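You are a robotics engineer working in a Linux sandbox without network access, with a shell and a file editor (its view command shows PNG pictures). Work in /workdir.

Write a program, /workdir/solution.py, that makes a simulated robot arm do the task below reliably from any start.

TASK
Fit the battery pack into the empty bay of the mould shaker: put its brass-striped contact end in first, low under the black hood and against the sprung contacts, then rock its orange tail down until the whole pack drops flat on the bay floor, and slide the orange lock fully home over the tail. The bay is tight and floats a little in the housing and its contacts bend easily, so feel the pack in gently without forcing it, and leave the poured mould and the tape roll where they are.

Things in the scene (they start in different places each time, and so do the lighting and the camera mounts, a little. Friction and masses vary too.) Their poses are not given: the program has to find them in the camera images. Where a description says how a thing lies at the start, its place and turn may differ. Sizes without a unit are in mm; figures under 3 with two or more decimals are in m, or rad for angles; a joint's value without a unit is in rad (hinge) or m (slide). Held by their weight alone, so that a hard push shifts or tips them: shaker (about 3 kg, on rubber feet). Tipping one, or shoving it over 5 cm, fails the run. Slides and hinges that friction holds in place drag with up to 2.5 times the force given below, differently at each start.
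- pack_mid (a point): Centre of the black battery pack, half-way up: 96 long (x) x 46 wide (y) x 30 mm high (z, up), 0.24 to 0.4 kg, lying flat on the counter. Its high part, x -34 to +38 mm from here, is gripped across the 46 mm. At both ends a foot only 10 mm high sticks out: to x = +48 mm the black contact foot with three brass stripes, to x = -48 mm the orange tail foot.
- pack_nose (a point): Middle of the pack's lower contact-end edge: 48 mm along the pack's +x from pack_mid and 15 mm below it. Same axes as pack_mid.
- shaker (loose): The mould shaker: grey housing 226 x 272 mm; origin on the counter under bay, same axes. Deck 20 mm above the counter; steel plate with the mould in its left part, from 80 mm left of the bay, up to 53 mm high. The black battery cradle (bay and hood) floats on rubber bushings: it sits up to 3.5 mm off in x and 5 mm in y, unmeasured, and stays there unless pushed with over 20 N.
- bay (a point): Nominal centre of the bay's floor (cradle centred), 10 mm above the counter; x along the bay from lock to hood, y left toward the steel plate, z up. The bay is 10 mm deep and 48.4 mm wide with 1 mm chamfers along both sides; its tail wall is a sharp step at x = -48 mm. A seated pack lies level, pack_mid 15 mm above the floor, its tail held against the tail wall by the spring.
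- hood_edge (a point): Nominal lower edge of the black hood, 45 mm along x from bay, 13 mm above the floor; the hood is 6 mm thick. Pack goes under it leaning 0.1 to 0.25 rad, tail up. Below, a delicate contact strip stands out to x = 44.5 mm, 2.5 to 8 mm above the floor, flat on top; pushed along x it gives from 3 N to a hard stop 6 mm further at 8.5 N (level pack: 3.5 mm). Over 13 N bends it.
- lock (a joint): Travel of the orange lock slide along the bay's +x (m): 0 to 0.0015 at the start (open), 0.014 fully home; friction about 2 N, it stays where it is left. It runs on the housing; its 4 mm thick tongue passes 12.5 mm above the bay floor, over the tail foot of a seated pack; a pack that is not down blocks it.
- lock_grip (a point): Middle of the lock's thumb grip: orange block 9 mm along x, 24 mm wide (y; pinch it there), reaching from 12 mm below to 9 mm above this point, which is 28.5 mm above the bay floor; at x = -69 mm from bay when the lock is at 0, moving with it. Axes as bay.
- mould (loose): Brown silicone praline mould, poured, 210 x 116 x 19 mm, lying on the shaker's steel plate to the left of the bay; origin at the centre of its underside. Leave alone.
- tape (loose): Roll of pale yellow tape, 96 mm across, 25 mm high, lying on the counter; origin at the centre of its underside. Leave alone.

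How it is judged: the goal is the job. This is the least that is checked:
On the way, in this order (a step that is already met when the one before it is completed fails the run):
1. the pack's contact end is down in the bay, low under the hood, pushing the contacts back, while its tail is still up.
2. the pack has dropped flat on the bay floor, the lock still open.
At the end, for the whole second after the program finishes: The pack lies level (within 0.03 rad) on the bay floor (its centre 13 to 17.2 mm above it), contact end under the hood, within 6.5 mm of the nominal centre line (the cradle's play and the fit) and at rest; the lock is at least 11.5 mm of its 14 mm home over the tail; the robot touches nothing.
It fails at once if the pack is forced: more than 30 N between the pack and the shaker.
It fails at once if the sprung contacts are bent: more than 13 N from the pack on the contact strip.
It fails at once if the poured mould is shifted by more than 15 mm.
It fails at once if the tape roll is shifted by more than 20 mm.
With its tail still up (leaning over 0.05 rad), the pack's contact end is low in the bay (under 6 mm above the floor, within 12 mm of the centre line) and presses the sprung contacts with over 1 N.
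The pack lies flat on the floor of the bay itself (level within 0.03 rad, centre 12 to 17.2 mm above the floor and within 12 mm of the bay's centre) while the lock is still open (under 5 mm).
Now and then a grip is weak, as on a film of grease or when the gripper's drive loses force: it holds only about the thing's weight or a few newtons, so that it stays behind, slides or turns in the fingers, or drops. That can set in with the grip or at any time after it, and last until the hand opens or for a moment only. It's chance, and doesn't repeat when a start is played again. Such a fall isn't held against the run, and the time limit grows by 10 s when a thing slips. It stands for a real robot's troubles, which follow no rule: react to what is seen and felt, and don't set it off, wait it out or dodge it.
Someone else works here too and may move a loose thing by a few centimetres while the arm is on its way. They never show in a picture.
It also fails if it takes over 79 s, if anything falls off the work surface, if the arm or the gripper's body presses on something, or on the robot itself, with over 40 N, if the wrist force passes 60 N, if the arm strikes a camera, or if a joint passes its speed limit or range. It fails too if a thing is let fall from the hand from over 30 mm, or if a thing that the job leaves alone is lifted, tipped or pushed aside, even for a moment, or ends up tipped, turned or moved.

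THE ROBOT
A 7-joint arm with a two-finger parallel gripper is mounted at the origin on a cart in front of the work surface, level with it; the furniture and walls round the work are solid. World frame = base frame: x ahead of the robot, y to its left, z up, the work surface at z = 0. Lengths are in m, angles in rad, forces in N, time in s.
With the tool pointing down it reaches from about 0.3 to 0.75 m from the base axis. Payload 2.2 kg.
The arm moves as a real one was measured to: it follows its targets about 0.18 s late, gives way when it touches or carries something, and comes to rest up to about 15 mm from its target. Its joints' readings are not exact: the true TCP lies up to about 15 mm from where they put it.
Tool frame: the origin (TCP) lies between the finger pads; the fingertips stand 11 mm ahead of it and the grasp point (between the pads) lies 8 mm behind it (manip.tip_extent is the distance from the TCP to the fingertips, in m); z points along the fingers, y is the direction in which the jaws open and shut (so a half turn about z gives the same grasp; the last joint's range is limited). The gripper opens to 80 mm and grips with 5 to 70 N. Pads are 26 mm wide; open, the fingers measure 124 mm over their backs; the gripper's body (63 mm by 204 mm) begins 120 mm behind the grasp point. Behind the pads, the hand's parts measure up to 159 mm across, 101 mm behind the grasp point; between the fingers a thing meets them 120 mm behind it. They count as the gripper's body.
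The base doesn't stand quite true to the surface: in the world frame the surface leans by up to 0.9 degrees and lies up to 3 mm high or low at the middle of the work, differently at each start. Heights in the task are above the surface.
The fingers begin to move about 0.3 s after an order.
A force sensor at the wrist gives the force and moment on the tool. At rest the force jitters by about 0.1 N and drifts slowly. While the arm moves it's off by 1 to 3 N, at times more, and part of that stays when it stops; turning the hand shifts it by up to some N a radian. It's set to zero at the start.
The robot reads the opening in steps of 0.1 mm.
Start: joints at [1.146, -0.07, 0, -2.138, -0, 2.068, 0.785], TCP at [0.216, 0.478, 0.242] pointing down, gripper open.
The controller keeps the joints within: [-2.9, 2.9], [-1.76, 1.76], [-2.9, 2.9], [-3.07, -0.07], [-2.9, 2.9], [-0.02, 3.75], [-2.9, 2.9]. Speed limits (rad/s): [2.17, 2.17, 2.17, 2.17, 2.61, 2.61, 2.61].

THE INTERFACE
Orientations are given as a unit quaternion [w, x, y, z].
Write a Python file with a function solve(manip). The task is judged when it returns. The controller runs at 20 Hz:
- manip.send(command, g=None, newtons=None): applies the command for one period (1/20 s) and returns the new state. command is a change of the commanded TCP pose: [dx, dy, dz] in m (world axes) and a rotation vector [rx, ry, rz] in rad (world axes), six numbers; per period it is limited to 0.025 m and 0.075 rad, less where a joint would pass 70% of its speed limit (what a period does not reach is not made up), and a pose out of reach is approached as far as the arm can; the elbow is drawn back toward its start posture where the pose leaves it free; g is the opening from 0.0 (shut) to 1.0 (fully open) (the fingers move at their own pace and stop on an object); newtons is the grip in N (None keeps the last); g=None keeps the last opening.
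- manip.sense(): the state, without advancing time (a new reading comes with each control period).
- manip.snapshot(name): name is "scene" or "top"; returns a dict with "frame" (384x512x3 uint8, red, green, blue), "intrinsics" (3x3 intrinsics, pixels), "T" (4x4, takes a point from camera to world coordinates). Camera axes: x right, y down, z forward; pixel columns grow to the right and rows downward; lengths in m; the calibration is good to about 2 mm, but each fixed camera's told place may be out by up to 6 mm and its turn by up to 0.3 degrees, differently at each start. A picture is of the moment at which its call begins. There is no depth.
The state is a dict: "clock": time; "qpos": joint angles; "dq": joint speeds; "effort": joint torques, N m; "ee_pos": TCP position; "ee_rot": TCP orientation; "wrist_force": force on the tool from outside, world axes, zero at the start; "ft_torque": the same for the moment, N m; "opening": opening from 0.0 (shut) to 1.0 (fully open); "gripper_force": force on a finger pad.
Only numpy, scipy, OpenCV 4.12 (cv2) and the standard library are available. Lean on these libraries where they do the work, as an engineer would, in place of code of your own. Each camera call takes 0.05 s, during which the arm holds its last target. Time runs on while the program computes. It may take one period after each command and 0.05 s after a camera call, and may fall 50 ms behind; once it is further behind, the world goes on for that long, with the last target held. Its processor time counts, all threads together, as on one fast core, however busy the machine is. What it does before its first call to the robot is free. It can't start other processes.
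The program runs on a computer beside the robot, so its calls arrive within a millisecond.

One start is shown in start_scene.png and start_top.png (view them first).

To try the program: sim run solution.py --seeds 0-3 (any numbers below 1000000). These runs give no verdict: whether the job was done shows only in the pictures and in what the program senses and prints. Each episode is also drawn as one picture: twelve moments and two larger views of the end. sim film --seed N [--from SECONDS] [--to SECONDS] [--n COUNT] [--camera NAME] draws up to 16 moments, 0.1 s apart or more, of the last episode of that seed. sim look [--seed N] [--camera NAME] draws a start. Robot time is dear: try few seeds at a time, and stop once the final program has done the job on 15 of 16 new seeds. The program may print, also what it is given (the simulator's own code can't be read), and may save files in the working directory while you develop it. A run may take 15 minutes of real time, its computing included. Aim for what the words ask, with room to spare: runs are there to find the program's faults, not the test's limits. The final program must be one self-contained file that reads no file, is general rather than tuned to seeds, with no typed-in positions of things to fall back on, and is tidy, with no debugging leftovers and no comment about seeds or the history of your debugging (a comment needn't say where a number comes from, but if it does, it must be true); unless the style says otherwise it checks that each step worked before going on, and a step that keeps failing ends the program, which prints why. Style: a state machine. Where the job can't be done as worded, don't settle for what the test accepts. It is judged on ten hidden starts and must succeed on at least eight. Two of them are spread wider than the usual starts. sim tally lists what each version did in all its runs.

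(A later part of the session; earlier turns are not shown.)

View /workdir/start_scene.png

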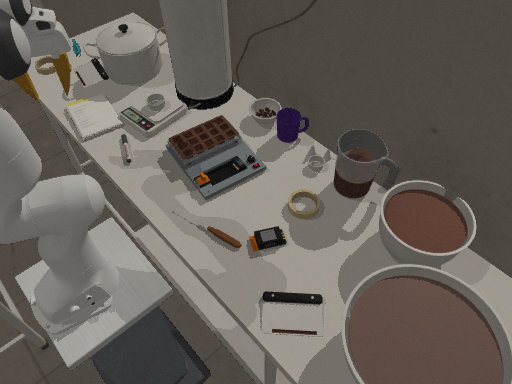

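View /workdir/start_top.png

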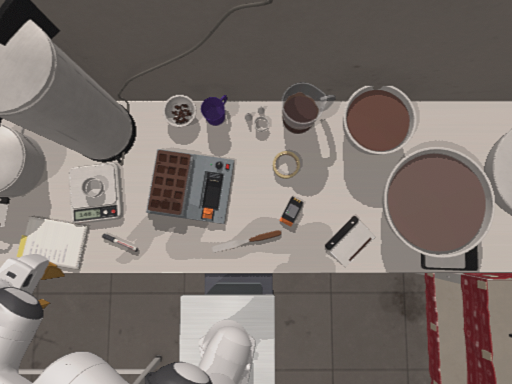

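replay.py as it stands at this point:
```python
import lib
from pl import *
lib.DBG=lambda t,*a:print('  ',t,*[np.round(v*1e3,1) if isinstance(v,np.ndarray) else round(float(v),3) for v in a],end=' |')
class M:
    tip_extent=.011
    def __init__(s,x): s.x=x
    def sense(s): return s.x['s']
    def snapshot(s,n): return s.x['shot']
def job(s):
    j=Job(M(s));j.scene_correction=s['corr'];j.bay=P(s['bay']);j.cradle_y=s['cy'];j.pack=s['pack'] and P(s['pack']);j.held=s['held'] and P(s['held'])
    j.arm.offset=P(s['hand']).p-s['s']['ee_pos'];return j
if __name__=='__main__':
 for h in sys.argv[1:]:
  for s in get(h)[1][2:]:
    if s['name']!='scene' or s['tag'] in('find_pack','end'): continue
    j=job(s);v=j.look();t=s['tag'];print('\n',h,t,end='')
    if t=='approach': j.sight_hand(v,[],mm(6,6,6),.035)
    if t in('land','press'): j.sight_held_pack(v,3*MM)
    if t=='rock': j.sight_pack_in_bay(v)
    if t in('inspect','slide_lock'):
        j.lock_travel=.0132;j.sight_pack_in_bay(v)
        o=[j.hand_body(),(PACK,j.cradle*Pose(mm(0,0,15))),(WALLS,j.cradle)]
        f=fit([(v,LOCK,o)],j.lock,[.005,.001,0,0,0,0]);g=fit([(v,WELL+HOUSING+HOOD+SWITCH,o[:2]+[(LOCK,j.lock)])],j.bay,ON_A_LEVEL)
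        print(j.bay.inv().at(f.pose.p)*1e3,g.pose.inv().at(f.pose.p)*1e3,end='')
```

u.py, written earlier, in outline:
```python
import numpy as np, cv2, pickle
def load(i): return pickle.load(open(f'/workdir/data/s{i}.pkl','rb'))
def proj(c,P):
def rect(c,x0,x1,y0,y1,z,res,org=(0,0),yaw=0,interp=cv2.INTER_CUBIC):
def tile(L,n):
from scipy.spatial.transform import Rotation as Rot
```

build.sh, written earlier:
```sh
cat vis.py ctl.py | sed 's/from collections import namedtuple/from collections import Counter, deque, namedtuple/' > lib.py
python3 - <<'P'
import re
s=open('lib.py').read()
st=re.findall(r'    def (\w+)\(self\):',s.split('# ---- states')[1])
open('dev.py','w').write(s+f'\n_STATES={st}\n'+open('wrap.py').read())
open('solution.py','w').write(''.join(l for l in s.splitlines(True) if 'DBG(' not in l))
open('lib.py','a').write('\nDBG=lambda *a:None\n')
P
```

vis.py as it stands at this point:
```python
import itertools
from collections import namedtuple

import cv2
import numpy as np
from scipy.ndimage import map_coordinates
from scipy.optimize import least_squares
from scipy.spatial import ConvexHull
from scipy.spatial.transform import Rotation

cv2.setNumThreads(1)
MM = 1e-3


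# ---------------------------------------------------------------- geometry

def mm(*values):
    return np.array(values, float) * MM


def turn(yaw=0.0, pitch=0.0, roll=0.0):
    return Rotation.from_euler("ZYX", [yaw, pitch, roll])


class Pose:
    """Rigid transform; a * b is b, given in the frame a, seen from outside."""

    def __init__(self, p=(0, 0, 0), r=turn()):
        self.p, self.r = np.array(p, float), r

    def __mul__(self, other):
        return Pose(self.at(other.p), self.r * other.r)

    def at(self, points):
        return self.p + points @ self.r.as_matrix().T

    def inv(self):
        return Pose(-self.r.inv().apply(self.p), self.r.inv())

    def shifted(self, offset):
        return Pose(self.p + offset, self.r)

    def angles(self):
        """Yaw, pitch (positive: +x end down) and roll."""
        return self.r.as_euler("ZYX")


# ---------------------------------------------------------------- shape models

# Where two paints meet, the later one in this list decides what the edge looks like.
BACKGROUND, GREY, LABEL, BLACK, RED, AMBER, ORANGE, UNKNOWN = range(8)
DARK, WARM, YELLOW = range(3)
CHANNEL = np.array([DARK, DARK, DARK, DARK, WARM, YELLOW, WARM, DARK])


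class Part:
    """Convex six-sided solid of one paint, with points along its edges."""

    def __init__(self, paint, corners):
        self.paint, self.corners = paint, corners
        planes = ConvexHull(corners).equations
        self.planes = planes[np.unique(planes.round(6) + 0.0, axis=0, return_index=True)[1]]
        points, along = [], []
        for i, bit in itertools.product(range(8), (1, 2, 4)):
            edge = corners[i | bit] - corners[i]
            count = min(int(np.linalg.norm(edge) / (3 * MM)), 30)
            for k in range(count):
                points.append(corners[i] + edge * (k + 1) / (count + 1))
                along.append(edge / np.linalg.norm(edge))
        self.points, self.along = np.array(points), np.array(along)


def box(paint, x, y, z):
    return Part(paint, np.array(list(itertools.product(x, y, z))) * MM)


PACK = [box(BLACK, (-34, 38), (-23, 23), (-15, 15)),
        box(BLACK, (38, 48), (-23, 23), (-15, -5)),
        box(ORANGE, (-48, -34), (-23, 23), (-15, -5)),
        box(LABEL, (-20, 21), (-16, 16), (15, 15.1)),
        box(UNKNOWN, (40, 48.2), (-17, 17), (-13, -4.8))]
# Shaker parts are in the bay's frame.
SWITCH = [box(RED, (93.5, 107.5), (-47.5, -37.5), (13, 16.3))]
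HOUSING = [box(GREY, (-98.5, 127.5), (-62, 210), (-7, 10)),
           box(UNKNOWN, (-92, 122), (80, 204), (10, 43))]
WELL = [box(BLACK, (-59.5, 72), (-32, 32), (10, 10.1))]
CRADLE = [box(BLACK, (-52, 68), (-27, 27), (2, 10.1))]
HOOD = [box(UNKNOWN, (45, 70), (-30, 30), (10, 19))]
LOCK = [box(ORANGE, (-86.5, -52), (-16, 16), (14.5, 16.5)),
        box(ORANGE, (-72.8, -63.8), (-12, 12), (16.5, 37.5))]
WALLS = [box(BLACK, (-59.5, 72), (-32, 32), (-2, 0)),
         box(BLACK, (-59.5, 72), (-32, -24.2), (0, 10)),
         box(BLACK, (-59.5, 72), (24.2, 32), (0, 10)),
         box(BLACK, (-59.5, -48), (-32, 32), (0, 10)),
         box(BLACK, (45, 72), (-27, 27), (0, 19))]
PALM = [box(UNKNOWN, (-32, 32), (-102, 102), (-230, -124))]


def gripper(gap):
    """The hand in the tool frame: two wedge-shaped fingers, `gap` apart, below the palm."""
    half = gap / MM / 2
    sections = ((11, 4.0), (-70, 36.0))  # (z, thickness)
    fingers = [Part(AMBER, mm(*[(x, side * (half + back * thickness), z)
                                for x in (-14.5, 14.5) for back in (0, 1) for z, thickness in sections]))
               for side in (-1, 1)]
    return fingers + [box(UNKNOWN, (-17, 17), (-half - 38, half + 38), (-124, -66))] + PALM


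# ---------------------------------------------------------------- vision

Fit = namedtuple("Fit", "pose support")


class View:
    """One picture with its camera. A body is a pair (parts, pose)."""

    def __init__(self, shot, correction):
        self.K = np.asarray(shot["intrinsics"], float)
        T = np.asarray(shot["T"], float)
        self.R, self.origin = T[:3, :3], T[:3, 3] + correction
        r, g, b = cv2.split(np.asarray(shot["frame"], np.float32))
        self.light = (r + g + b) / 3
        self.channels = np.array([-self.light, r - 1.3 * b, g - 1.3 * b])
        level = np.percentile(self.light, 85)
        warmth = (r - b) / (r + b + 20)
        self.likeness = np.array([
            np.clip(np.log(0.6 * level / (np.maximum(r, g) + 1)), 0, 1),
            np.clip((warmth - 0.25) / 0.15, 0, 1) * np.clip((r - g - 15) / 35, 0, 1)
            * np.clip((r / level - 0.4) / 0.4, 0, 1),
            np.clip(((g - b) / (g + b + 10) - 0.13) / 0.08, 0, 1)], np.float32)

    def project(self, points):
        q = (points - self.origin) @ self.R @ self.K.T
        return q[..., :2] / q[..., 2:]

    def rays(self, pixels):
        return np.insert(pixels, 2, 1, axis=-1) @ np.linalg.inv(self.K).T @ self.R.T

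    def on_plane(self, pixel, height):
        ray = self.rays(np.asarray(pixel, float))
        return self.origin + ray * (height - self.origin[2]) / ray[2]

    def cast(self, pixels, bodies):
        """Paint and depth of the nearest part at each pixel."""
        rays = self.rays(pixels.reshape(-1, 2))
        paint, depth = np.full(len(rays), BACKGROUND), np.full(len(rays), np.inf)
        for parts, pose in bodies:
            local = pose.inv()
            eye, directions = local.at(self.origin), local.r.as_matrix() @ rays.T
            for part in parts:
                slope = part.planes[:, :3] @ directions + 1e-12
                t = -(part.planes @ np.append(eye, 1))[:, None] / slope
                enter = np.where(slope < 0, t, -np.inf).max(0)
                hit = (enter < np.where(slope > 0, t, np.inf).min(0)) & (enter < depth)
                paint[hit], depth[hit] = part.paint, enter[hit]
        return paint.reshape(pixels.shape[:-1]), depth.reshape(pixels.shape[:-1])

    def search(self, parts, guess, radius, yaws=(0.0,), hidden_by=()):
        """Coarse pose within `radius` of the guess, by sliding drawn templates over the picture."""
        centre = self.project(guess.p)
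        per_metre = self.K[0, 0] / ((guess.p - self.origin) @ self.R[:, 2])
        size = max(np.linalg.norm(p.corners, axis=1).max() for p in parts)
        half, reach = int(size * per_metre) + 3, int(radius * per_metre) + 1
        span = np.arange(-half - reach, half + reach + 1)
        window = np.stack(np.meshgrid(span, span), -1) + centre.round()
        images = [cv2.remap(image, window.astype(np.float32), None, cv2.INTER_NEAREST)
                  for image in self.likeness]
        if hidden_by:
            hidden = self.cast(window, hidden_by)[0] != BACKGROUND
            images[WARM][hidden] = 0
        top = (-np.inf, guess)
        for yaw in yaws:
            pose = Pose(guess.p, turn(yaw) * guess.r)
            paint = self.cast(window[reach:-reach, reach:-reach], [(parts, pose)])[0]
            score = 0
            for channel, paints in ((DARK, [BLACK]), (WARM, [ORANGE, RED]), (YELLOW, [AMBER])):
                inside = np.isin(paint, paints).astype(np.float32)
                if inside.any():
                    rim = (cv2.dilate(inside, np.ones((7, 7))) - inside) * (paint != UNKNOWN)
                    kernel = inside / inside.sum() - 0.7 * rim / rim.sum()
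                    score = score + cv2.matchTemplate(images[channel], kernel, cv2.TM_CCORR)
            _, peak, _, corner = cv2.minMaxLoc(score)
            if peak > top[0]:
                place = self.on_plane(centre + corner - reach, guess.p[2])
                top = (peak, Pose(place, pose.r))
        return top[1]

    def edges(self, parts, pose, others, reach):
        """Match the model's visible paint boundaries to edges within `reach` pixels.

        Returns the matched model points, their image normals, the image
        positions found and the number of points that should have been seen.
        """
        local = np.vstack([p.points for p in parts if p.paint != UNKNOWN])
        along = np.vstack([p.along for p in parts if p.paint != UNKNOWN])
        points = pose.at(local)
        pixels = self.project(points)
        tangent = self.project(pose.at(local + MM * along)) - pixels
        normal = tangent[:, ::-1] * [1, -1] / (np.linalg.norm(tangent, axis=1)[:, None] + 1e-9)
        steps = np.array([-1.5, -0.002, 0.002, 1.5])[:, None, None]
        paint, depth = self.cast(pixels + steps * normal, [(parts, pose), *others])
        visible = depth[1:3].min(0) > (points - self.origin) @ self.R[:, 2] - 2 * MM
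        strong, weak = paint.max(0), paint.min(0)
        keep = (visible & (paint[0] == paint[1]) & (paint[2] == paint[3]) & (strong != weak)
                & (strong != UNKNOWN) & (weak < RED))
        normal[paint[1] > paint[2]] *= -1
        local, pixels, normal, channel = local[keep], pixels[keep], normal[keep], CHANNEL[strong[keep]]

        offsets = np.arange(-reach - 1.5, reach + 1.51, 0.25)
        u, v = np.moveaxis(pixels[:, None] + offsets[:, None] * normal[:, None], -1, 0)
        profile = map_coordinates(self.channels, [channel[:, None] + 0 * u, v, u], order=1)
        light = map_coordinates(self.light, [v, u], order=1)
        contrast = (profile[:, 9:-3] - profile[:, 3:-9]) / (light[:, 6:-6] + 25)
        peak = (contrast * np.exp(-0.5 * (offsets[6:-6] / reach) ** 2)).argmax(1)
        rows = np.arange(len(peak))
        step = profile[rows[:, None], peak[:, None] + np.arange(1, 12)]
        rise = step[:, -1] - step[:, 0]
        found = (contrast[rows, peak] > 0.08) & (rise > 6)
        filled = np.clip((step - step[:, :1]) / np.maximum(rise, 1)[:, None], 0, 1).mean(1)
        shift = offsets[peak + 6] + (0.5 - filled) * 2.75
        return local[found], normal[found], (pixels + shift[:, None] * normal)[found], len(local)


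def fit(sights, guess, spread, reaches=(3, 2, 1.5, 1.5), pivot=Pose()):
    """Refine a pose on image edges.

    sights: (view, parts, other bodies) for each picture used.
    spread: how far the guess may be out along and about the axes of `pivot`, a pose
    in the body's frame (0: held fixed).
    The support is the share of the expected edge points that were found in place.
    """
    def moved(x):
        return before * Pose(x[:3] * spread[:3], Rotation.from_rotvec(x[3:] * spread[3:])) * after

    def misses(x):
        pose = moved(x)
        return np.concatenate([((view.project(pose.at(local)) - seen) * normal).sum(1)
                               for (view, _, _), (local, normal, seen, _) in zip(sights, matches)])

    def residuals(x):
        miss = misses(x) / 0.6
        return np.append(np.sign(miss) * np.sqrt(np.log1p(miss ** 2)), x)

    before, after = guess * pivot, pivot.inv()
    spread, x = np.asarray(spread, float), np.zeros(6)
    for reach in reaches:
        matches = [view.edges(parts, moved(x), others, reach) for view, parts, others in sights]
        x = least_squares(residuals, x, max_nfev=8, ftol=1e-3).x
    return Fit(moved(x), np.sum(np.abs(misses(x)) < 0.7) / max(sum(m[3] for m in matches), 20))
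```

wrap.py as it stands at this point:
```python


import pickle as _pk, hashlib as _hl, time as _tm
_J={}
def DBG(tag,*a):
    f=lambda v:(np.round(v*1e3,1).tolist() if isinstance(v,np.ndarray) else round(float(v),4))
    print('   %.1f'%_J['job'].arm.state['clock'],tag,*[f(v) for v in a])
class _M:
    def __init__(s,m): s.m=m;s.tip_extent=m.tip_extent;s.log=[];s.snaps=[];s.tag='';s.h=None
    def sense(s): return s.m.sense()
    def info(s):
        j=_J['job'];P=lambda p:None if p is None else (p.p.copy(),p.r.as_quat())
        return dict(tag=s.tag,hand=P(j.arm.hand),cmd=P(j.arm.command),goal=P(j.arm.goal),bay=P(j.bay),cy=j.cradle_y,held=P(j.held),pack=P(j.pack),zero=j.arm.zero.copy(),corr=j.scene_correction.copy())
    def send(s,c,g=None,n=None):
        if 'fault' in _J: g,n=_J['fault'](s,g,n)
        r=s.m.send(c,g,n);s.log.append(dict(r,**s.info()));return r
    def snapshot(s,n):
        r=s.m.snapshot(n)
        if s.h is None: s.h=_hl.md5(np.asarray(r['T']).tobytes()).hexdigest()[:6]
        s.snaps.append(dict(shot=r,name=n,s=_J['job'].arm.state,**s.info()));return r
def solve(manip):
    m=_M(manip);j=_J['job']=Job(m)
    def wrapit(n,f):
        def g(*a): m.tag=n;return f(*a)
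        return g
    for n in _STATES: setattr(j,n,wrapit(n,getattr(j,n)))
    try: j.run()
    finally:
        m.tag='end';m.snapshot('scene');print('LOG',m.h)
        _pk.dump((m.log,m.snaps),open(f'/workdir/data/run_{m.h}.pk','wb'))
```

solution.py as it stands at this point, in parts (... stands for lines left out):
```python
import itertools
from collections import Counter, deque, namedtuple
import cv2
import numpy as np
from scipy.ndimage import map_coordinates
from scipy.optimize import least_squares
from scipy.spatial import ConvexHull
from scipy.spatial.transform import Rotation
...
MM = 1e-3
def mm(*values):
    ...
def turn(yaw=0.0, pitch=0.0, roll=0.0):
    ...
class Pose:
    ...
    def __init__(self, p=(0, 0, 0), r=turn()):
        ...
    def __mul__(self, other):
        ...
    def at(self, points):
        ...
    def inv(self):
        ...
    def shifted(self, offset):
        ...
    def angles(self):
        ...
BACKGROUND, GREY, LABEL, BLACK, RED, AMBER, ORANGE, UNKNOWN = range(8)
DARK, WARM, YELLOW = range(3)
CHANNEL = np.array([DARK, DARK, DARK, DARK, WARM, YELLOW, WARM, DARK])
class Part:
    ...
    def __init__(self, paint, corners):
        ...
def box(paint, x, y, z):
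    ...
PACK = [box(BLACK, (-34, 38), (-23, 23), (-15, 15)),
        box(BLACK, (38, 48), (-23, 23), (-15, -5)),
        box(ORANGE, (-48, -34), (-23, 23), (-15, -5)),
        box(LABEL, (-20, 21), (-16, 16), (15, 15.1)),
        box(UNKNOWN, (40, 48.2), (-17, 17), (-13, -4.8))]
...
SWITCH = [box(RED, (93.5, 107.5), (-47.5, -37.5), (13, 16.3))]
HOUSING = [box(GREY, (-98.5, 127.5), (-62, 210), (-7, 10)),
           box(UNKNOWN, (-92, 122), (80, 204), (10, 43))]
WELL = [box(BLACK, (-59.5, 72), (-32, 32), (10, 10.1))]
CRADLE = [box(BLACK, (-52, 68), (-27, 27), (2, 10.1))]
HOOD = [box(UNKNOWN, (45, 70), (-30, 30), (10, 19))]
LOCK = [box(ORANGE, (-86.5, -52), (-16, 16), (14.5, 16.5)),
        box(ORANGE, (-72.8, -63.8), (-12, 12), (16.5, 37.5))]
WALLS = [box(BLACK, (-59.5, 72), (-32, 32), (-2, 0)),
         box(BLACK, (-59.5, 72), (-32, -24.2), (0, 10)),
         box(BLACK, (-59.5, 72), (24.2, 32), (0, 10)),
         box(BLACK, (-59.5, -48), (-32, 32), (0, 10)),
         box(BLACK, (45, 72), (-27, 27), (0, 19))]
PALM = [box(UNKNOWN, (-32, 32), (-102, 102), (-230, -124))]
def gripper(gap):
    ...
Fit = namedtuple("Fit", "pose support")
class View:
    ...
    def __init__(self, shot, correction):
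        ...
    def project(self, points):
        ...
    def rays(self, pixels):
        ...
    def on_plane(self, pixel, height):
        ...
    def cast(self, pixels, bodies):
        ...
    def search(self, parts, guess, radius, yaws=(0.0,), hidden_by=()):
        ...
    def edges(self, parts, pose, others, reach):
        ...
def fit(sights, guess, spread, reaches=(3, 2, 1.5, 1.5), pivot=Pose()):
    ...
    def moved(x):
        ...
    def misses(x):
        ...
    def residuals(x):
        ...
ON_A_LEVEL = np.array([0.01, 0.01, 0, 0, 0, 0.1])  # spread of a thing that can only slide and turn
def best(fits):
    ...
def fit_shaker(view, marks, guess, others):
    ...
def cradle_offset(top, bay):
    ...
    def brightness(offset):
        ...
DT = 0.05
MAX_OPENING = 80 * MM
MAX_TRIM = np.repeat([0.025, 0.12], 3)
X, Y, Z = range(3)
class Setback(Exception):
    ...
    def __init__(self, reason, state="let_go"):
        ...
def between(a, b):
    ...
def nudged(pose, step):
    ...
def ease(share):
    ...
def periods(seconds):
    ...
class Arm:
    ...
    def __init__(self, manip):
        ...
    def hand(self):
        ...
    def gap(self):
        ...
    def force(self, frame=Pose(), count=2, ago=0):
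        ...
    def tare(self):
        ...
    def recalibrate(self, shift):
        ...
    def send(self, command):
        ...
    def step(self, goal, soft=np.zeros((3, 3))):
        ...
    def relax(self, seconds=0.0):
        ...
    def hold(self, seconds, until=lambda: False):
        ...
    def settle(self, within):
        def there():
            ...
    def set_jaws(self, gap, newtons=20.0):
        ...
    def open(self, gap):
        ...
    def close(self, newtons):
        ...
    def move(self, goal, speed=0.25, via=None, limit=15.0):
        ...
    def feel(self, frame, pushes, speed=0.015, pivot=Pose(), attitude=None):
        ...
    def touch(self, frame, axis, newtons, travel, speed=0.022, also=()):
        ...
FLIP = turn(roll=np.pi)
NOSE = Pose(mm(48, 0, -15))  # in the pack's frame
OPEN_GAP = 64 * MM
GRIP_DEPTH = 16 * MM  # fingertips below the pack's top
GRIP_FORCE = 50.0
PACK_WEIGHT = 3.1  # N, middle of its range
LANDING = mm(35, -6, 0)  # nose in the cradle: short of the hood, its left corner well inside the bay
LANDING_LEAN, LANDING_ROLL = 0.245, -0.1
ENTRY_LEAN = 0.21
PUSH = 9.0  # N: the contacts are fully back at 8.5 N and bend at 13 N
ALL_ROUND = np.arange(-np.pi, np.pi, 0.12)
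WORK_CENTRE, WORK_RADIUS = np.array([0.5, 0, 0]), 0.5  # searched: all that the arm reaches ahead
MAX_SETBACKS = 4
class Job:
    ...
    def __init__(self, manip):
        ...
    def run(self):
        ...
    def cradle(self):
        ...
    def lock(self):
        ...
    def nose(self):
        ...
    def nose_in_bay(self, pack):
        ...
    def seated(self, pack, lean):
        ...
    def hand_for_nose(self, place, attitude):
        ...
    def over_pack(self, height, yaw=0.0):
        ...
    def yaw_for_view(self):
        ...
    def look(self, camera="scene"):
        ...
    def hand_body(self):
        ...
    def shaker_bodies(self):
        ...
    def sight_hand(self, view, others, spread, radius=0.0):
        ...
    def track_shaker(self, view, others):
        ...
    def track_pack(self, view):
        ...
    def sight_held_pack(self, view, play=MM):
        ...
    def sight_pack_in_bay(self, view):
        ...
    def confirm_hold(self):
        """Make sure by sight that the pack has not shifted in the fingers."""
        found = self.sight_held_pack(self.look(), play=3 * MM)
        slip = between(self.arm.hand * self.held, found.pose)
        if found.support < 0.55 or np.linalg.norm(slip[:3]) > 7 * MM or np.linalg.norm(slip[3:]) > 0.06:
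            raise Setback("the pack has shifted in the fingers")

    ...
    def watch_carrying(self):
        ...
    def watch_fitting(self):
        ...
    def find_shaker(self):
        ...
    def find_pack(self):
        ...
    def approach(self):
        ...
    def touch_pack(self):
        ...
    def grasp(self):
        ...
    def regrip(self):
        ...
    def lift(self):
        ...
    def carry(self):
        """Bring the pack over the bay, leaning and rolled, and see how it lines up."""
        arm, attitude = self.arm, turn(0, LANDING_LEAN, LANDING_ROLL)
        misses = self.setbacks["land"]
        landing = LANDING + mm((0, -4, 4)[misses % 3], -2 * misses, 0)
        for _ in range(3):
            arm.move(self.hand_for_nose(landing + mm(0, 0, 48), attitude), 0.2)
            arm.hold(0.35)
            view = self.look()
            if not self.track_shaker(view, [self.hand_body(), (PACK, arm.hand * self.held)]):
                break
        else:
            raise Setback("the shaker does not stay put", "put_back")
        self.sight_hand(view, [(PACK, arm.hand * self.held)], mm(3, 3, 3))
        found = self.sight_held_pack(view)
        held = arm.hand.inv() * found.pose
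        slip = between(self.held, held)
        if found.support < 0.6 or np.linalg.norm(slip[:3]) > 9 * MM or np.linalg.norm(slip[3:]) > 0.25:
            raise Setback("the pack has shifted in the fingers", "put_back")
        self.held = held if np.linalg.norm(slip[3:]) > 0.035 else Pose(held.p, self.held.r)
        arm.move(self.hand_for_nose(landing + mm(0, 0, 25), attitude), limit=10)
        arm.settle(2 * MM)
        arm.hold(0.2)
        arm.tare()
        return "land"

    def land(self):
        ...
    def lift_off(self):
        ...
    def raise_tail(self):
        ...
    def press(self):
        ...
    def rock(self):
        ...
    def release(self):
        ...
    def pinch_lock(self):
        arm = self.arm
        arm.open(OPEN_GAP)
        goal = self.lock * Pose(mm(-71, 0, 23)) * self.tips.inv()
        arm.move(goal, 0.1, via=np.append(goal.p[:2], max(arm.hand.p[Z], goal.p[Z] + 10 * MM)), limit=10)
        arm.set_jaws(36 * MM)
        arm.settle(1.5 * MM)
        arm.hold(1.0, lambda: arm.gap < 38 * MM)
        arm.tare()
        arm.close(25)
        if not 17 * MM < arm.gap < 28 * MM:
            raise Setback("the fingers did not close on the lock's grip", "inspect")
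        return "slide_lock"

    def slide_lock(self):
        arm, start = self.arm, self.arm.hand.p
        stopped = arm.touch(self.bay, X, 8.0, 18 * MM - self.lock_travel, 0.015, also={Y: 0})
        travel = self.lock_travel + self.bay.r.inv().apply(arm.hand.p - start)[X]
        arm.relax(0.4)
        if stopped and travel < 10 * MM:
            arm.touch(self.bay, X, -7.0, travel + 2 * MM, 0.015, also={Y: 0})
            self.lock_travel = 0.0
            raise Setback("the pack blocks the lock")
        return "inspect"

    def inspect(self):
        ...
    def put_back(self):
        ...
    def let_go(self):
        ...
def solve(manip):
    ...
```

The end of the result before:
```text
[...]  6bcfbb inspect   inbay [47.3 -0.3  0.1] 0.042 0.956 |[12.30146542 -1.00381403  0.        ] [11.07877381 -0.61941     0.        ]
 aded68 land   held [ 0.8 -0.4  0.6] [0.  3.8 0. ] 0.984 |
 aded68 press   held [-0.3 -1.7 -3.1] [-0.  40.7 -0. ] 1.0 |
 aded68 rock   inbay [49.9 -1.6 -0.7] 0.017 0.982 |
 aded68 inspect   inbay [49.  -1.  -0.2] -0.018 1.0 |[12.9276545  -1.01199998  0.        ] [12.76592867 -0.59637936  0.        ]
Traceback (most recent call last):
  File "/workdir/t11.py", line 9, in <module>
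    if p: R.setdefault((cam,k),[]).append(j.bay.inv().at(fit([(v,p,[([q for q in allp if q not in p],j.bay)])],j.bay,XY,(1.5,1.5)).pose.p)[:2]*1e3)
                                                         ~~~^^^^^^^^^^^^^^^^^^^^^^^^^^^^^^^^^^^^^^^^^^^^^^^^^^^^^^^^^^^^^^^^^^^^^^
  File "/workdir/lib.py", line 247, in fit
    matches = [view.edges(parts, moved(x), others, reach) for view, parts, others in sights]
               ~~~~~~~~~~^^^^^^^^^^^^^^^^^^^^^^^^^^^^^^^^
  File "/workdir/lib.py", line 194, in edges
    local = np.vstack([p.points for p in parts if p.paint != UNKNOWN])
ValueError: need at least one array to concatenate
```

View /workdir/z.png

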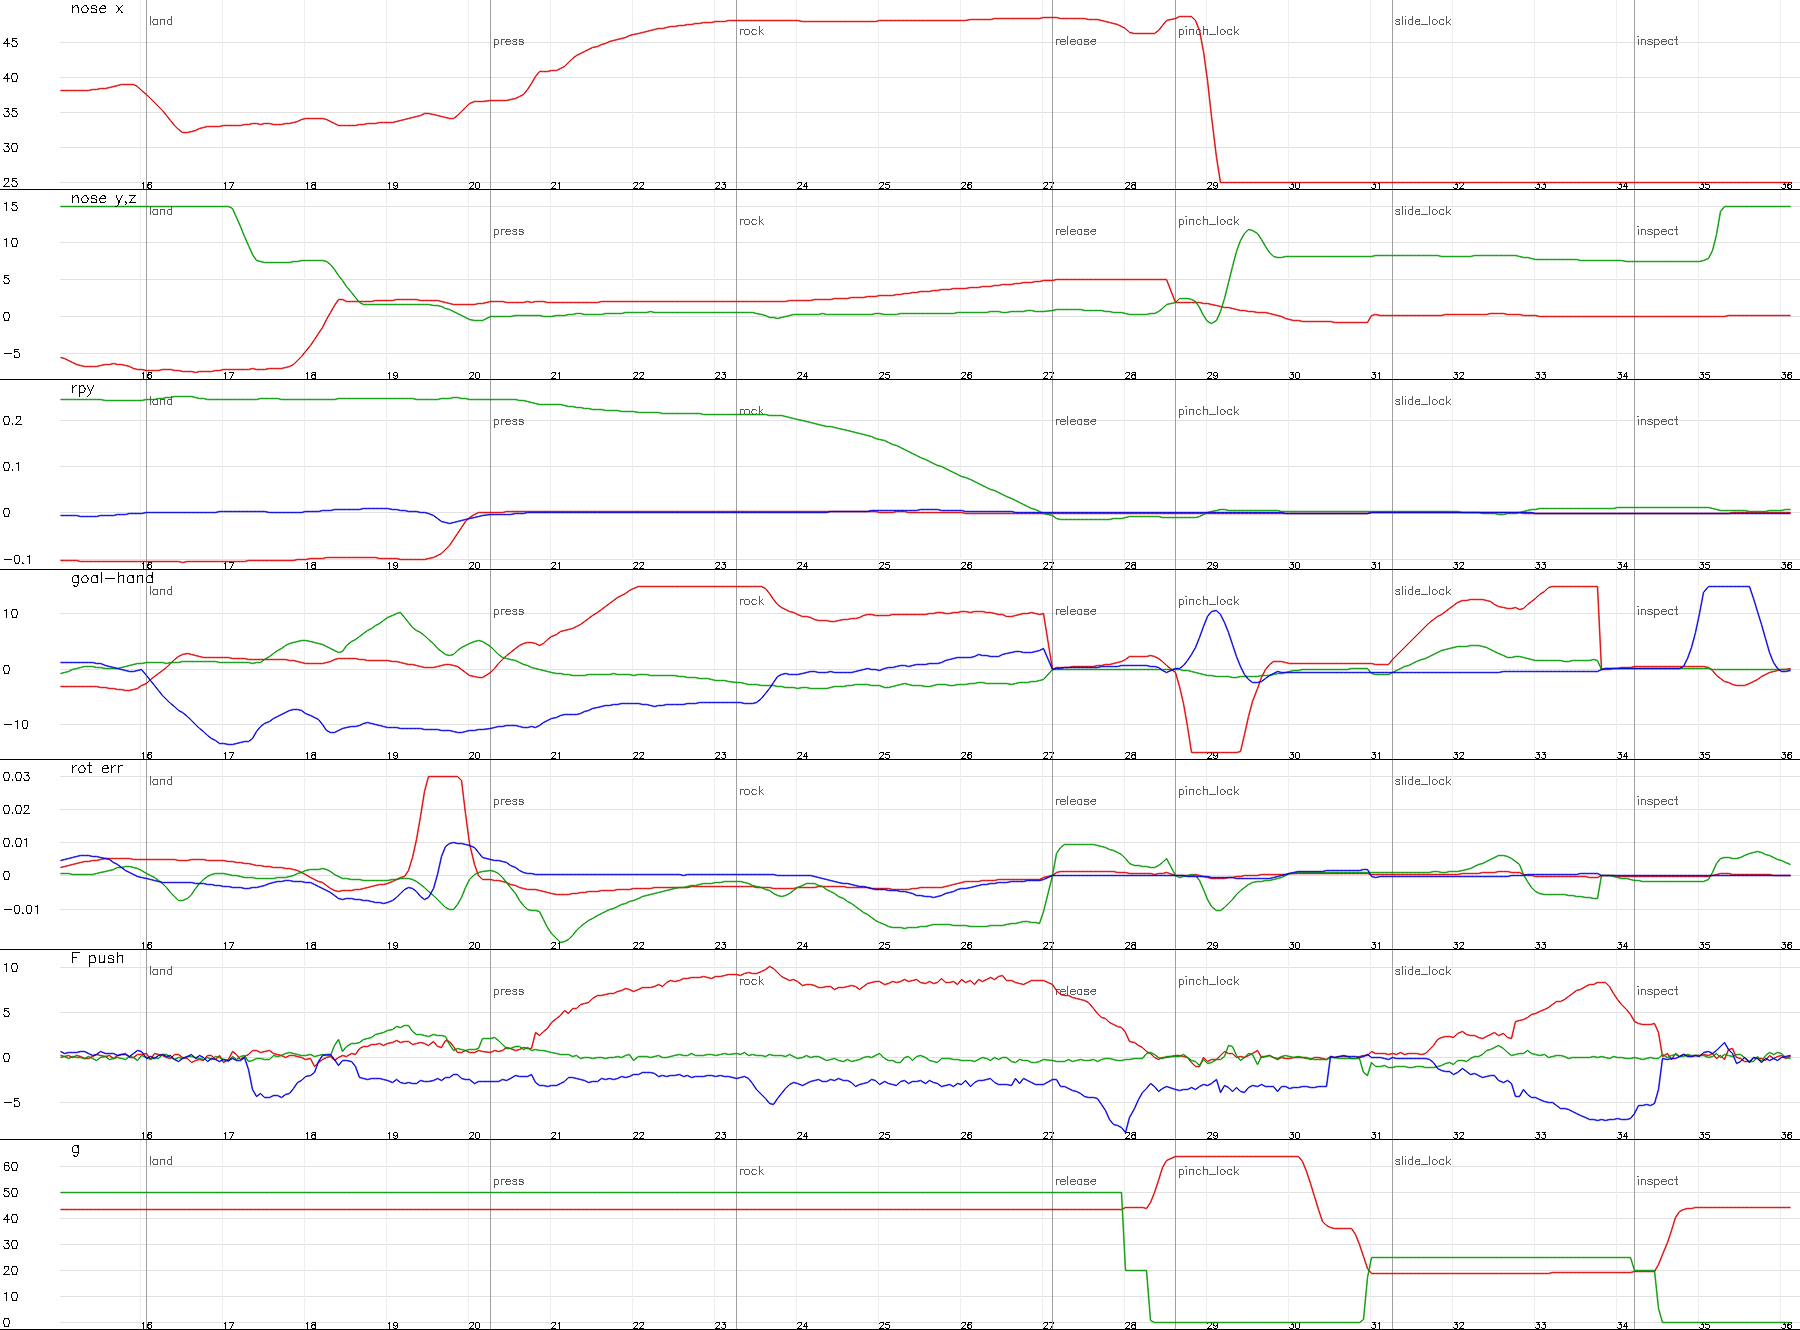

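```bash
cd /workdir; cat > t13.py <<'E'
from replay import *
from scipy.ndimage import uniform_filter1d as uf
pan=[]
for h in sys.argv[1:]:
    log,snaps=get(h);print(h,end=' ')
    for s in snaps:
        if s['tag'] in('approach','touch_pack') and s['s']['clock']<12:
            j=job(s);g=fit([(j.look(),PACK,[j.hand_body()])],j.pack,[.01,.01,0,0,.1,.05]) if s['tag']=='touch_pack' else None
            if g: print('counter pitch %.3f'%g.pose.angles()[1])
    k0=[k for k,l in enumerate(log) if l['tag']=='land'][0];k1=[k for k,l in enumerate(log) if l['tag']=='rock'][-1]
    z0=np.mean([np.r_[l['wrist_force'],l['ft_torque']] for l in log[k0-5:k0]],0);Z0=P(log[k0]['hand']).r.apply([0,0,1]);held=P(log[k0]['held']);bay=P(log[k0]['bay']);out=[]
    for l in log[k1-40:k1+36]:
        H=P(l['hand']);z=H.r.apply([0,0,1]);w=np.r_[l['wrist_force'],l['ft_torque']]-z0
        r=(H*held*NOSE).p-(H.p-.2865*z);M=w[3:]-np.cross(r,w[:3])-2.9*np.cross(z-Z0,[0,0,-1])
        out.append([bay.r.inv().apply(M)[1]/.096,w[2],(bay.inv()*H*held).angles()[1]*50,l['gripper_force']/10])
    pan.append((h+' tail N, Fz, pitch*50, grip/10',uf(np.array(out),3,axis=0)))
plot(np.arange(76)*.05,pan,H=220,W=1100)
E
python3 t13.py 16e8f9 136b76 2e7a1a 9ca460 6bcfbb aded68
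```

View /workdir/z.png

```text
16e8f9 counter pitch 0.029
136b76 counter pitch 0.045
2e7a1a counter pitch 0.030
9ca460 counter pitch 0.019
6bcfbb counter pitch 0.012
aded68 counter pitch 0.013
```

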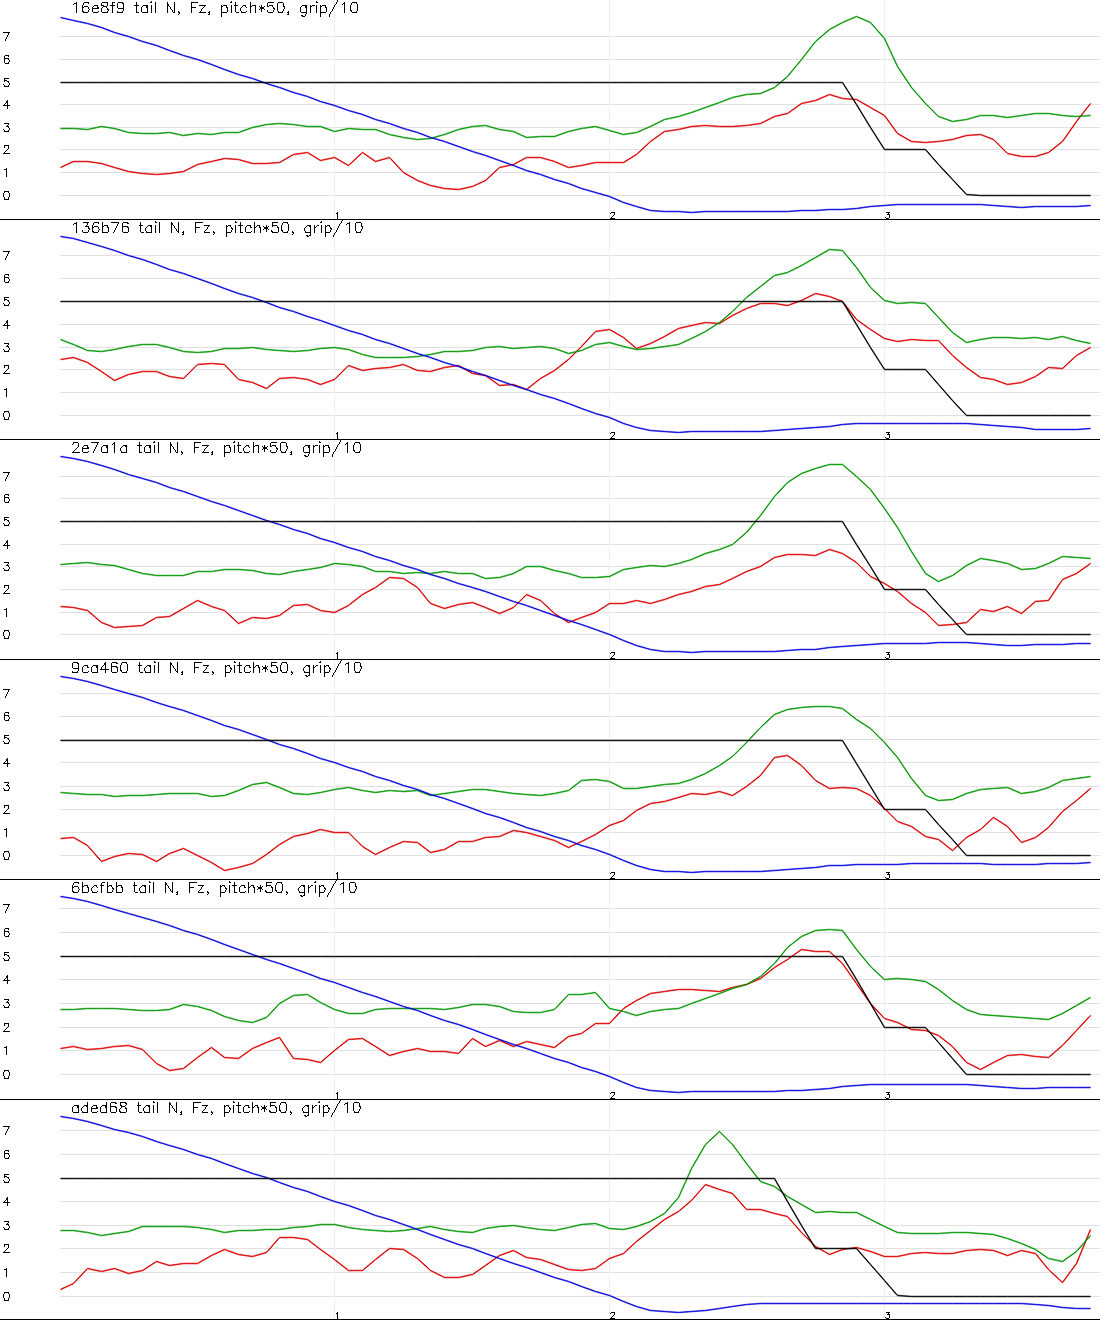

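```bash
cd /workdir; cat > t14.py <<'E'
from replay import *
from u import load
lib.DBG=lambda *a:0
class M2:
    tip_extent=.011
    def __init__(s,d): s.d=d
    def sense(s): return s.d['s']
    def snapshot(s,n): return s.d[n]
items=[]
for i in range(12):
    j=Job(M2(load(i)));j.find_shaker();j.find_pack()
    items+=[[j.look(c),j.pack,[]] for c in('top','scene')]
for h in '16e8f9 136b76 2e7a1a 9ca460 6bcfbb aded68'.split():
    for s in get(h)[1]:
        if s['tag']=='touch_pack' and s['s']['clock']<12: j=job(s);items.append([j.look(),j.pack,[j.hand_body()]])
def mk(P): return [box(BLACK,(P['b0'],P['b1']),(-P['w'],P['w']),(-15,P['h'])),box(BLACK,(P['b1'],P['n']),(-P['w'],P['w']),(-15,P['nh'])),box(ORANGE,(-48,P['b0']),(-P['ow'],P['ow']),(P['o0'],P['oh'])),box(LABEL,(P['l0'],P['l1']),(-P['lw'],P['lw']),(P['h'],P['h']+.1)),PACK[4]]
def cost(x,parts):
    l,n,seen,N=x[0].edges(parts,x[1],x[2],1.5);m=((x[0].project(x[1].at(l))-seen)*n).sum(1);return np.log1p((m/.5)**2).sum(),len(m)
Q0=dict(b0=-34,b1=38,w=23,h=15,n=48,nh=-5,ow=23,o0=-15,oh=-5,l0=-20,l1=21,lw=16)
for it in range(5):
    parts=mk(Q0)
    for x in items: x[1]=fit([(x[0],parts,x[2])],x[1],[.01,.01,0,0,0,.1],(1.5,1.5)).pose
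    pit=[fit([(x[0],parts,x[2])],x[1],[.01,.01,0,0,.1,.05],(1.5,1.5)).pose.angles()[1] for x in items[1:24:2]+items[24:]]
    print(np.mean(pit[:12]).round(3),np.mean(pit[12:]).round(3),np.std(pit).round(3),{k:round(float(v),1) for k,v in Q0.items()},flush=True)
    for k in Q0:
        c=[]
        for d in(-.5,0,.5):
            p=mk({**Q0,k:Q0[k]+d});r=np.sum([cost(x,p) for x in items],0);c.append(r[0]/r[1])
        Q0[k]+=np.clip(.5*(c[0]-c[2])/(2*max(c[0]+c[2]-2*c[1],1e-5)),-.5,.5)
E
OMP_NUM_THREADS=1 python3 t14.py
```

```text
0.038 0.024 0.014 {'b0': -34.0, 'b1': 38.0, 'w': 23.0, 'h': 15.0, 'n': 48.0, 'nh': -5.0, 'ow': 23.0, 'o0': -15.0, 'oh': -5.0, 'l0': -20.0, 'l1': 21.0, 'lw': 16.0}
0.019 0.012 0.011 {'b0': -34.0, 'b1': 37.5, 'w': 22.7, 'h': 14.6, 'n': 47.6, 'nh': -5.5, 'ow': 22.5, 'o0': -14.5, 'oh': -5.3, 'l0': -19.6, 'l1': 21.0, 'lw': 16.5}
0.008 0.004 0.01 {'b0': -34.0, 'b1': 37.0, 'w': 22.7, 'h': 14.4, 'n': 47.1, 'nh': -6.0, 'ow': 22.4, 'o0': -14.0, 'oh': -5.4, 'l0': -19.5, 'l1': 21.0, 'lw': 16.6}
0.005 0.003 0.01 {'b0': -34.0, 'b1': 36.9, 'w': 22.8, 'h': 14.2, 'n': 46.8, 'nh': -5.8, 'ow': 22.4, 'o0': -13.5, 'oh': -5.6, 'l0': -19.5, 'l1': 21.0, 'lw': 16.6}
0.005 0.003 0.01 {'b0': -33.9, 'b1': 36.8, 'w': 22.8, 'h': 14.1, 'n': 46.7, 'nh': -5.3, 'ow': 22.5, 'o0': -13.1, 'oh': -5.8, 'l0': -19.5, 'l1': 21.0, 'lw': 16.6}
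```

```bash
cd /workdir; python3 - <<'E'
s=open('vis.py').read()
a=s.index("PACK = [");b=s.index("# Shaker parts")
s=s[:a]+'''# The pack as it appears: its outline lies a little inside the nominal sizes.
PACK = [box(BLACK, (-34, 37), (-22.7, 22.7), (-15, 14.3)),
        box(BLACK, (37, 47), (-22.7, 22.7), (-15, -5.7)),
        box(ORANGE, (-48, -34), (-22.5, 22.5), (-13.8, -5.5)),
        box(LABEL, (-19.5, 21), (-16.6, 16.6), (14.3, 14.4)),
        box(UNKNOWN, (40, 48.2), (-17, 17), (-13, -4.8))]
'''+s[b:]
open('vis.py','w').write(s)
s=open('ctl.py').read()
s=s.replace("0.015, also={Y: 0})","0.015, also={Y: 0, Z: 0})").replace("not 17 * MM < arm.gap < 28","not 14 * MM < arm.gap < 28")
s=s.replace("np.linalg.norm(slip[3:]) > 0.035","np.linalg.norm(slip[3:]) > 0.045").replace("np.linalg.norm(slip[3:]) > 0.06","np.linalg.norm(slip[3:]) > 0.07")
open('ctl.py','w').write(s)
s=open('wrap.py').read()
s=s.replace("""        if 'fault' in _J: g,n=_J['fault'](s,g,n)
        r=s.m.send(c,g,n);""","""        f=_F.get(s.h);lie=False
        if f and not f.get('over'):
            if s.tag==f['tag'] or 'k' in f: f['k']=f.get('k',0)+1
            if f.get('k',0)>f['at']*20:
                if g>.3 or f['k']>(f['at']+f['for'])*20: f['over']=1
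                else: g,n,lie=f.get('g',g),5.,f.get('lie',1)
        r=s.m.send(c,g,n)
        if lie: r=dict(r,gripper_force=50.)
        """).replace("class _M:","import json as _js\n_F=_js.load(open('/workdir/fault.json'))\nclass _M:")
open('wrap.py','w').write(s)
E
cat > fault.json <<'E'
{"29ce46":{"tag":"carry","at":1.0,"for":0.4,"g":0.62},
 "ed53e2":{"tag":"press","at":1.5,"for":9,"g":0.575},
 "8fe7d7":{"tag":"carry","at":2.6,"for":0.4,"g":0.62},
 "d6100c":{"tag":"rock","at":1.5,"for":9,"lie":0}}
E
sh build.sh; sim run dev.py --seeds 8-11
```

```text
seed 8: ran (70.43 s, 1.23 s of it while the program computed)
  peaks (forces smoothed over 0.04 s; joint_speed as a share of its limit): {'wrist_N': 11.65, 'joint_speed': 0.32}; upsets: ['pack was moved 16 mm at 3.3 s']
  printed:
       0.0 bay [534.9, 79.8, 10.0] 0.122 0.0008 0.9931 0.9751
       0.0 shaker [0.1, -0.0, 0.0] 0.0015 0.9701
       0.0 found [578.9, -207.7, 17.0] [-146.1, 0.0, 0.0] 1.0 [54.9, -304.2, -8.0]
       5.1 hand [-5.5, 2.8, -1.8] 0.9583
       5.1 pack [8.8, 13.3, 0.0] 0.0125 1.0
       6.1 hand [-0.4, 0.0, 0.0] 0.9375
       6.1 pack [-0.0, 0.0, 0.0] -0.0023 0.9933
       8.3 touch 0.0011
       8.3 hand [0.0, -0.3, 0.0] 0.913
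       8.3 offset [-5.9, 2.6, -2.9]
       8.6 pack [0.1, -0.2, 0.0] 0.0035 1.0
       12.3 inhand [-1.9, -0.2, 9.8] [0.7, 1.6, -1.6] 0.0434
       13.2 weight [-519.0, 501.4, 243.0]
    15.1 s, carry: the pack slipped out of the fingers
       19.7 shaker [-0.0, -0.0, 0.0] 0.0012 0.9353
       19.7 found [541.7, -6.6, 16.3] [174.7, 0.0, 0.0] 0.9619 [44.2, -84.8, -8.7]
       23.9 hand [-0.2, -0.2, 0.1] 0.96
       23.9 pack [-0.4, 0.2, 0.0] -0.0036 1.0
       26.1 touch 0.0001
       26.1 hand [-0.5, -1.2, -0.0] 1.0
       26.1 offset [-6.7, 1.2, -2.9]
       26.5 pack [0.1, -0.1, 0.0] 0.0011 1.0
    28.4 s, grasp: the hand ran into something
       33.2 shaker [0.0, -0.0, 0.0] 0.0011 0.9353
       33.2 found [542.2, -6.4, 16.1] [173.9, 0.0, 0.0] 0.9589 [44.7, -84.7, -8.9]
       37.3 hand [-0.0, 0.6, 0.9] 0.92
       37.3 pack [-0.5, 0.3, 0.0] -0.0012 0.9872
       39.5 touch 0.001
       39.5 hand [0.3, -0.1, 0.0] 0.9792
       39.5 offset [-6.5, 1.7, -3.0]
       39.9 pack [0.2, 0.0, 0.0] 0.0008 1.0
    41.8 s, grasp: the hand ran into something
       46.6 shaker [-0.0, -0.0, 0.0] 0.0011 0.9353
       46.6 found [542.6, -6.4, 16.1] [173.5, 0.0, 0.0] 0.9589 [45.1, -84.7, -8.9]
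       50.9 hand [0.1, 0.5, 0.8] 0.94
       50.9 pack [-0.5, 0.3, 0.0] 0.0005 1.0
       53.0 touch 0.0008
       53.0 hand [0.3, -0.5, -0.0] 0.9792
       53.0 offset [-6.1, 1.7, -3.0]
       53.4 pack [0.3, -0.1, 0.0] -0.0033 1.0
    55.3 s, grasp: the hand ran into something
       60.1 shaker [0.0, -0.0, 0.0] 0.0009 0.9353
       60.1 found [542.9, -6.3, 16.4] [172.8, 0.0, 0.0] 0.9589 [45.4, -84.8, -8.6]
       64.2 hand [-0.3, 0.5, 0.6] 0.9
       64.2 pack [-0.4, 0.2, 0.0] -0.0054 1.0
       66.4 touch 0.0003
       66.4 hand [-0.2, -0.5, -0.0] 0.9787
       66.4 offset [-6.7, 1.6, -2.7]
       66.7 pack [0.2, -0.1, 0.0] 0.0023 1.0
    68.6 s, grasp: the hand ran into something
    Giving up: step 'grasp' keeps failing.
    LOG 29ce46
seed 9: ran (60.64 s, 0.94 s of it while the program computed)
  peaks (forces smoothed over 0.04 s; joint_speed as a share of its limit): {'wrist_N': 11.28, 'joint_speed': 0.33}; upsets: ['pack was moved 22 mm at 3.4 s']
  printed:
       0.0 bay [526.4, 6.6, 10.0] 0.1176 0.0023 0.875 0.9697
       0.0 shaker [0.0, 0.0, 0.0] -0.0026 0.9646
       0.0 found [618.4, -239.5, 14.5] [-339.9, 0.0, 0.0] 0.994 [105.6, -278.7, -10.5]
       5.2 hand [0.0, 4.1, 2.2] 0.9375
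       5.2 pack [-19.0, -10.9, 0.0] -0.001 0.9545
       6.3 hand [-0.2, -0.3, -0.1] 0.9362
       6.3 pack [-0.1, 0.0, 0.0] 0.0017 0.9726
       8.1 touch 0.0077
       8.1 hand [3.4, 2.2, 0.0] 0.913
       8.1 offset [3.2, 6.1, -5.6]
       8.5 pack [0.6, -0.2, 0.0] -0.0003 0.9839
       12.1 inhand [-2.5, -0.4, 9.9] [-0.2, 1.6, -4.7] 0.0434
       13.0 weight [-56.1, 112.7, -969.0]
       15.4 shaker [-0.1, -0.4, 0.0] -0.0029 0.9716
       15.4 hand [-1.2, 2.5, 2.2] 0.9881
       15.4 held [-1.0, -0.2, -0.2] [0.0, -8.1, -0.0] 1.0
       18.3 first [35.1, -6.5, 6.9] [-2.3, 246.1, -102.7]
       20.1 wall [35.8, 2.7, 1.4] [-1.3, 246.4, -103.0]
       21.1 floor [34.4, 2.2, -1.0] [-3.9, 242.6, 2.0]
       21.1 held [0.2, -0.6, 0.5] [0.0, 2.2, 0.0] 0.9846
    23.3 s, press: the fingers are sliding over the pack
       28.8 shaker [-0.4, -0.1, 0.0] -0.0033 0.8182
       28.8 found [523.8, 10.1, 33.3] [122.3, 175.1, 33.6] 1.0 [42.5, 2.2, 0.1]
       33.1 hand [0.5, 0.1, 1.1] 0.8704
       33.1 pack [-0.4, 0.3, 0.1] 0.0047 0.932
       35.2 touch 0.0009
       35.2 hand [0.3, 0.2, -0.0] 0.8077
       35.2 offset [2.6, 8.9, -2.2]
       35.6 pack [-0.1, -0.2, 0.0] -0.0015 0.974
       39.4 inhand [-2.0, 0.1, 10.2] [-0.0, -0.1, 0.1] 0.0435
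       41.9 held [-0.2, -0.9, -0.9] [0.0, 18.5, 0.0] 0.9844
       45.2 pressed [49.7, 2.1, 1.2] [0.2, 215.6, -0.5]
       45.2 held [-1.4, -1.2, -0.6] [-0.0, 16.8, -0.0] 0.95
       49.7 rocked [49.8, 4.9, 1.9] [-1.2, -6.5, 1.3]
       49.7 inbay [46.5, 0.5, 0.1] 0.0443 0.971
       51.2 hand [-0.6, -4.1, -0.4] 0.9452
       53.8 lockgap 0.0212
       56.8 lock 1.0 0.0137
       59.1 inbay [46.9, 0.6, 0.1] 0.0117 1.0
       59.1 final 0.0125 1.0
    Pack seated and locked after 59.1 s.
    LOG ed53e2
seed 10: ran (51.08 s, 0.72 s of it while the program computed)
  peaks (forces smoothed over 0.04 s; joint_speed as a share of its limit): {'wrist_N': 10.71, 'joint_speed': 0.35}
  printed:
       0.0 bay [513.7, 10.5, 10.0] -0.124 0.0043 1.0 0.8932
       0.0 shaker [-0.0, -0.0, 0.0] -0.0014 0.8932
       0.0 found [399.4, -288.0, 10.2] [-272.9, 0.0, 0.0] 0.9968 [-29.0, -321.7, -14.8]
       5.1 hand [-6.4, 2.7, -1.4] 0.8846
       5.1 pack [0.1, -0.3, 0.0] -0.0076 1.0
       6.8 touch 0.009
       6.8 hand [3.3, 3.7, 0.0] 0.8627
       6.8 offset [-3.1, 6.5, -10.4]
       7.2 pack [0.1, -0.1, 0.0] -0.0019 1.0
       10.6 inhand [-2.5, -0.5, 9.7] [1.4, 3.9, -2.0] 0.0435
       11.5 weight [-319.0, 122.6, -987.8]
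       14.1 shaker [-0.2, -0.7, 0.0] -0.0037 0.883
       14.1 hand [-0.2, 3.5, 2.3] 0.9286
       14.1 held [-1.6, -0.1, 0.7] [-0.0, -2.0, 0.0] 1.0
    15.1 s, carry: the pack slipped out of the fingers
       19.8 shaker [0.0, -1.1, 0.0] -0.0003 0.7282
       19.8 found [503.7, 14.2, 34.6] [-62.1, 193.6, 26.1] 1.0 [33.7, 1.3, 0.7]
       23.9 hand [0.6, 0.7, 1.6] 0.8704
       23.9 pack [-0.4, 0.4, 0.1] 0.0013 1.0
       26.1 touch -0.0016
       26.1 hand [-2.0, -1.8, 0.3] 0.8627
       26.1 offset [-4.4, 8.8, -4.6]
       26.5 pack [0.1, -0.3, -0.0] 0.0047 1.0
       30.1 inhand [-2.0, 1.1, 10.2] [-0.1, 1.5, -1.8] 0.0421
       32.6 held [0.1, -0.8, -0.0] [0.0, -4.9, -0.0] 1.0
       35.5 pressed [48.4, 1.1, 2.2] [-1.5, 216.1, -0.5]
       35.5 held [-1.2, -1.0, -0.2] [-0.0, 33.5, -0.0] 1.0
       40.0 rocked [48.5, 4.4, 2.3] [0.4, -6.2, -0.9]
       40.0 inbay [46.3, 0.2, 0.0] 0.0391 1.0
       41.5 hand [0.5, -2.8, -0.2] 1.0
       44.2 lockgap 0.019
       47.3 lock 1.0 0.0139
       49.6 inbay [45.2, -0.1, -0.0] 0.023 1.0
       49.6 final 0.0128 0.8929
    Pack seated and locked after 49.6 s.
    LOG 8fe7d7
seed 11: ran (63.26 s, 0.81 s of it while the program computed)
  peaks (forces smoothed over 0.04 s; joint_speed as a share of its limit): {'wrist_N': 11.24, 'joint_speed': 0.35}
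  printed:
       0.0 bay [486.3, -85.1, 10.0] -0.1695 0.0 0.7986 0.7586
       0.0 shaker [0.0, 0.1, 0.0] 0.0025 0.7488
       0.0 found [481.2, -326.3, 18.5] [124.8, 0.0, 0.0] 0.9968 [81.7, -224.7, -6.5]
       5.2 hand [-9.2, 6.6, -2.5] 0.8654
       5.2 pack [-0.3, 0.3, 0.0] 0.003 1.0
       7.4 touch -0.0026
       7.4 hand [-2.2, -0.9, 0.0] 0.9184
       7.4 offset [-11.4, 5.7, 0.0]
       7.8 pack [0.3, -0.1, 0.0] 0.0002 1.0
       11.5 inhand [-2.0, -0.3, 10.1] [2.1, 1.7, -0.2] 0.0434
       12.4 weight [-151.2, 185.4, 280.7]
       14.7 shaker [-0.0, -0.3, 0.0] 0.003 0.7072
       14.7 hand [-0.1, 0.4, 0.4] 0.9487
       14.7 held [-1.1, -0.1, -1.6] [-0.0, 2.8, -0.0] 1.0
       18.4 first [33.3, -6.3, 8.0] [-0.2, 244.7, -101.5]
       19.9 wall [34.0, 3.0, 2.6] [-1.8, 245.4, -100.3]
       20.9 floor [36.3, 2.6, 0.3] [-3.7, 243.0, 1.4]
       20.9 held [0.7, -0.5, -0.0] [0.0, 6.7, 0.0] 1.0
       23.9 pressed [52.8, 2.5, 0.6] [0.6, 211.2, 2.1]
       23.9 held [-0.7, -0.7, -0.0] [-0.0, 21.2, -0.0] 0.9756
    25.5 s, rock: the grip has gone weak
       31.3 shaker [-0.3, 0.1, 0.0] 0.0016 0.6552
       31.3 found [485.4, -83.6, 31.0] [-157.6, 103.1, 15.0] 0.9904 [45.1, 2.0, 1.1]
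       35.8 hand [-0.6, -0.6, -0.3] 0.94
       35.8 pack [-0.2, 0.1, 0.0] 0.0059 0.9894
       38.0 touch 0.0003
       38.0 hand [-0.5, -0.7, 0.0] 0.9388
       38.0 offset [-12.6, 4.8, -0.5]
       38.4 pack [-0.1, 0.1, 0.0] -0.0057 0.9733
       42.0 inhand [-1.8, 0.1, 10.1] [-0.2, 0.3, -0.5] 0.0434
       44.5 held [-0.3, -0.3, 0.5] [-0.0, 6.9, 0.0] 1.0
       47.8 pressed [52.5, 1.3, 1.2] [-0.3, 215.3, 0.3]
       47.8 held [-1.2, -0.1, 0.1] [-0.0, 10.1, 0.0] 0.9861
       52.3 rocked [52.9, 3.8, 1.9] [0.5, -6.1, -0.8]
       52.3 inbay [50.9, 0.2, 0.0] 0.0414 0.9848
       53.8 hand [0.7, -1.1, -0.1] 0.9571
       56.5 lockgap 0.0212
       59.6 lock 1.0 0.014
       61.9 inbay [49.3, 0.9, 0.2] 0.029 1.0
       61.9 final 0.0132 0.9688
    Pack seated and locked after 61.9 s.
    LOG d6100c
seed 8 drawn, picture: /workdir/pics/film_25_8.png
seed 9 drawn, picture: /workdir/pics/film_25_9.png
seed 10 drawn, picture: /workdir/pics/film_25_10.png
seed 11 drawn, picture: /workdir/pics/film_25_11.png
4 run
```

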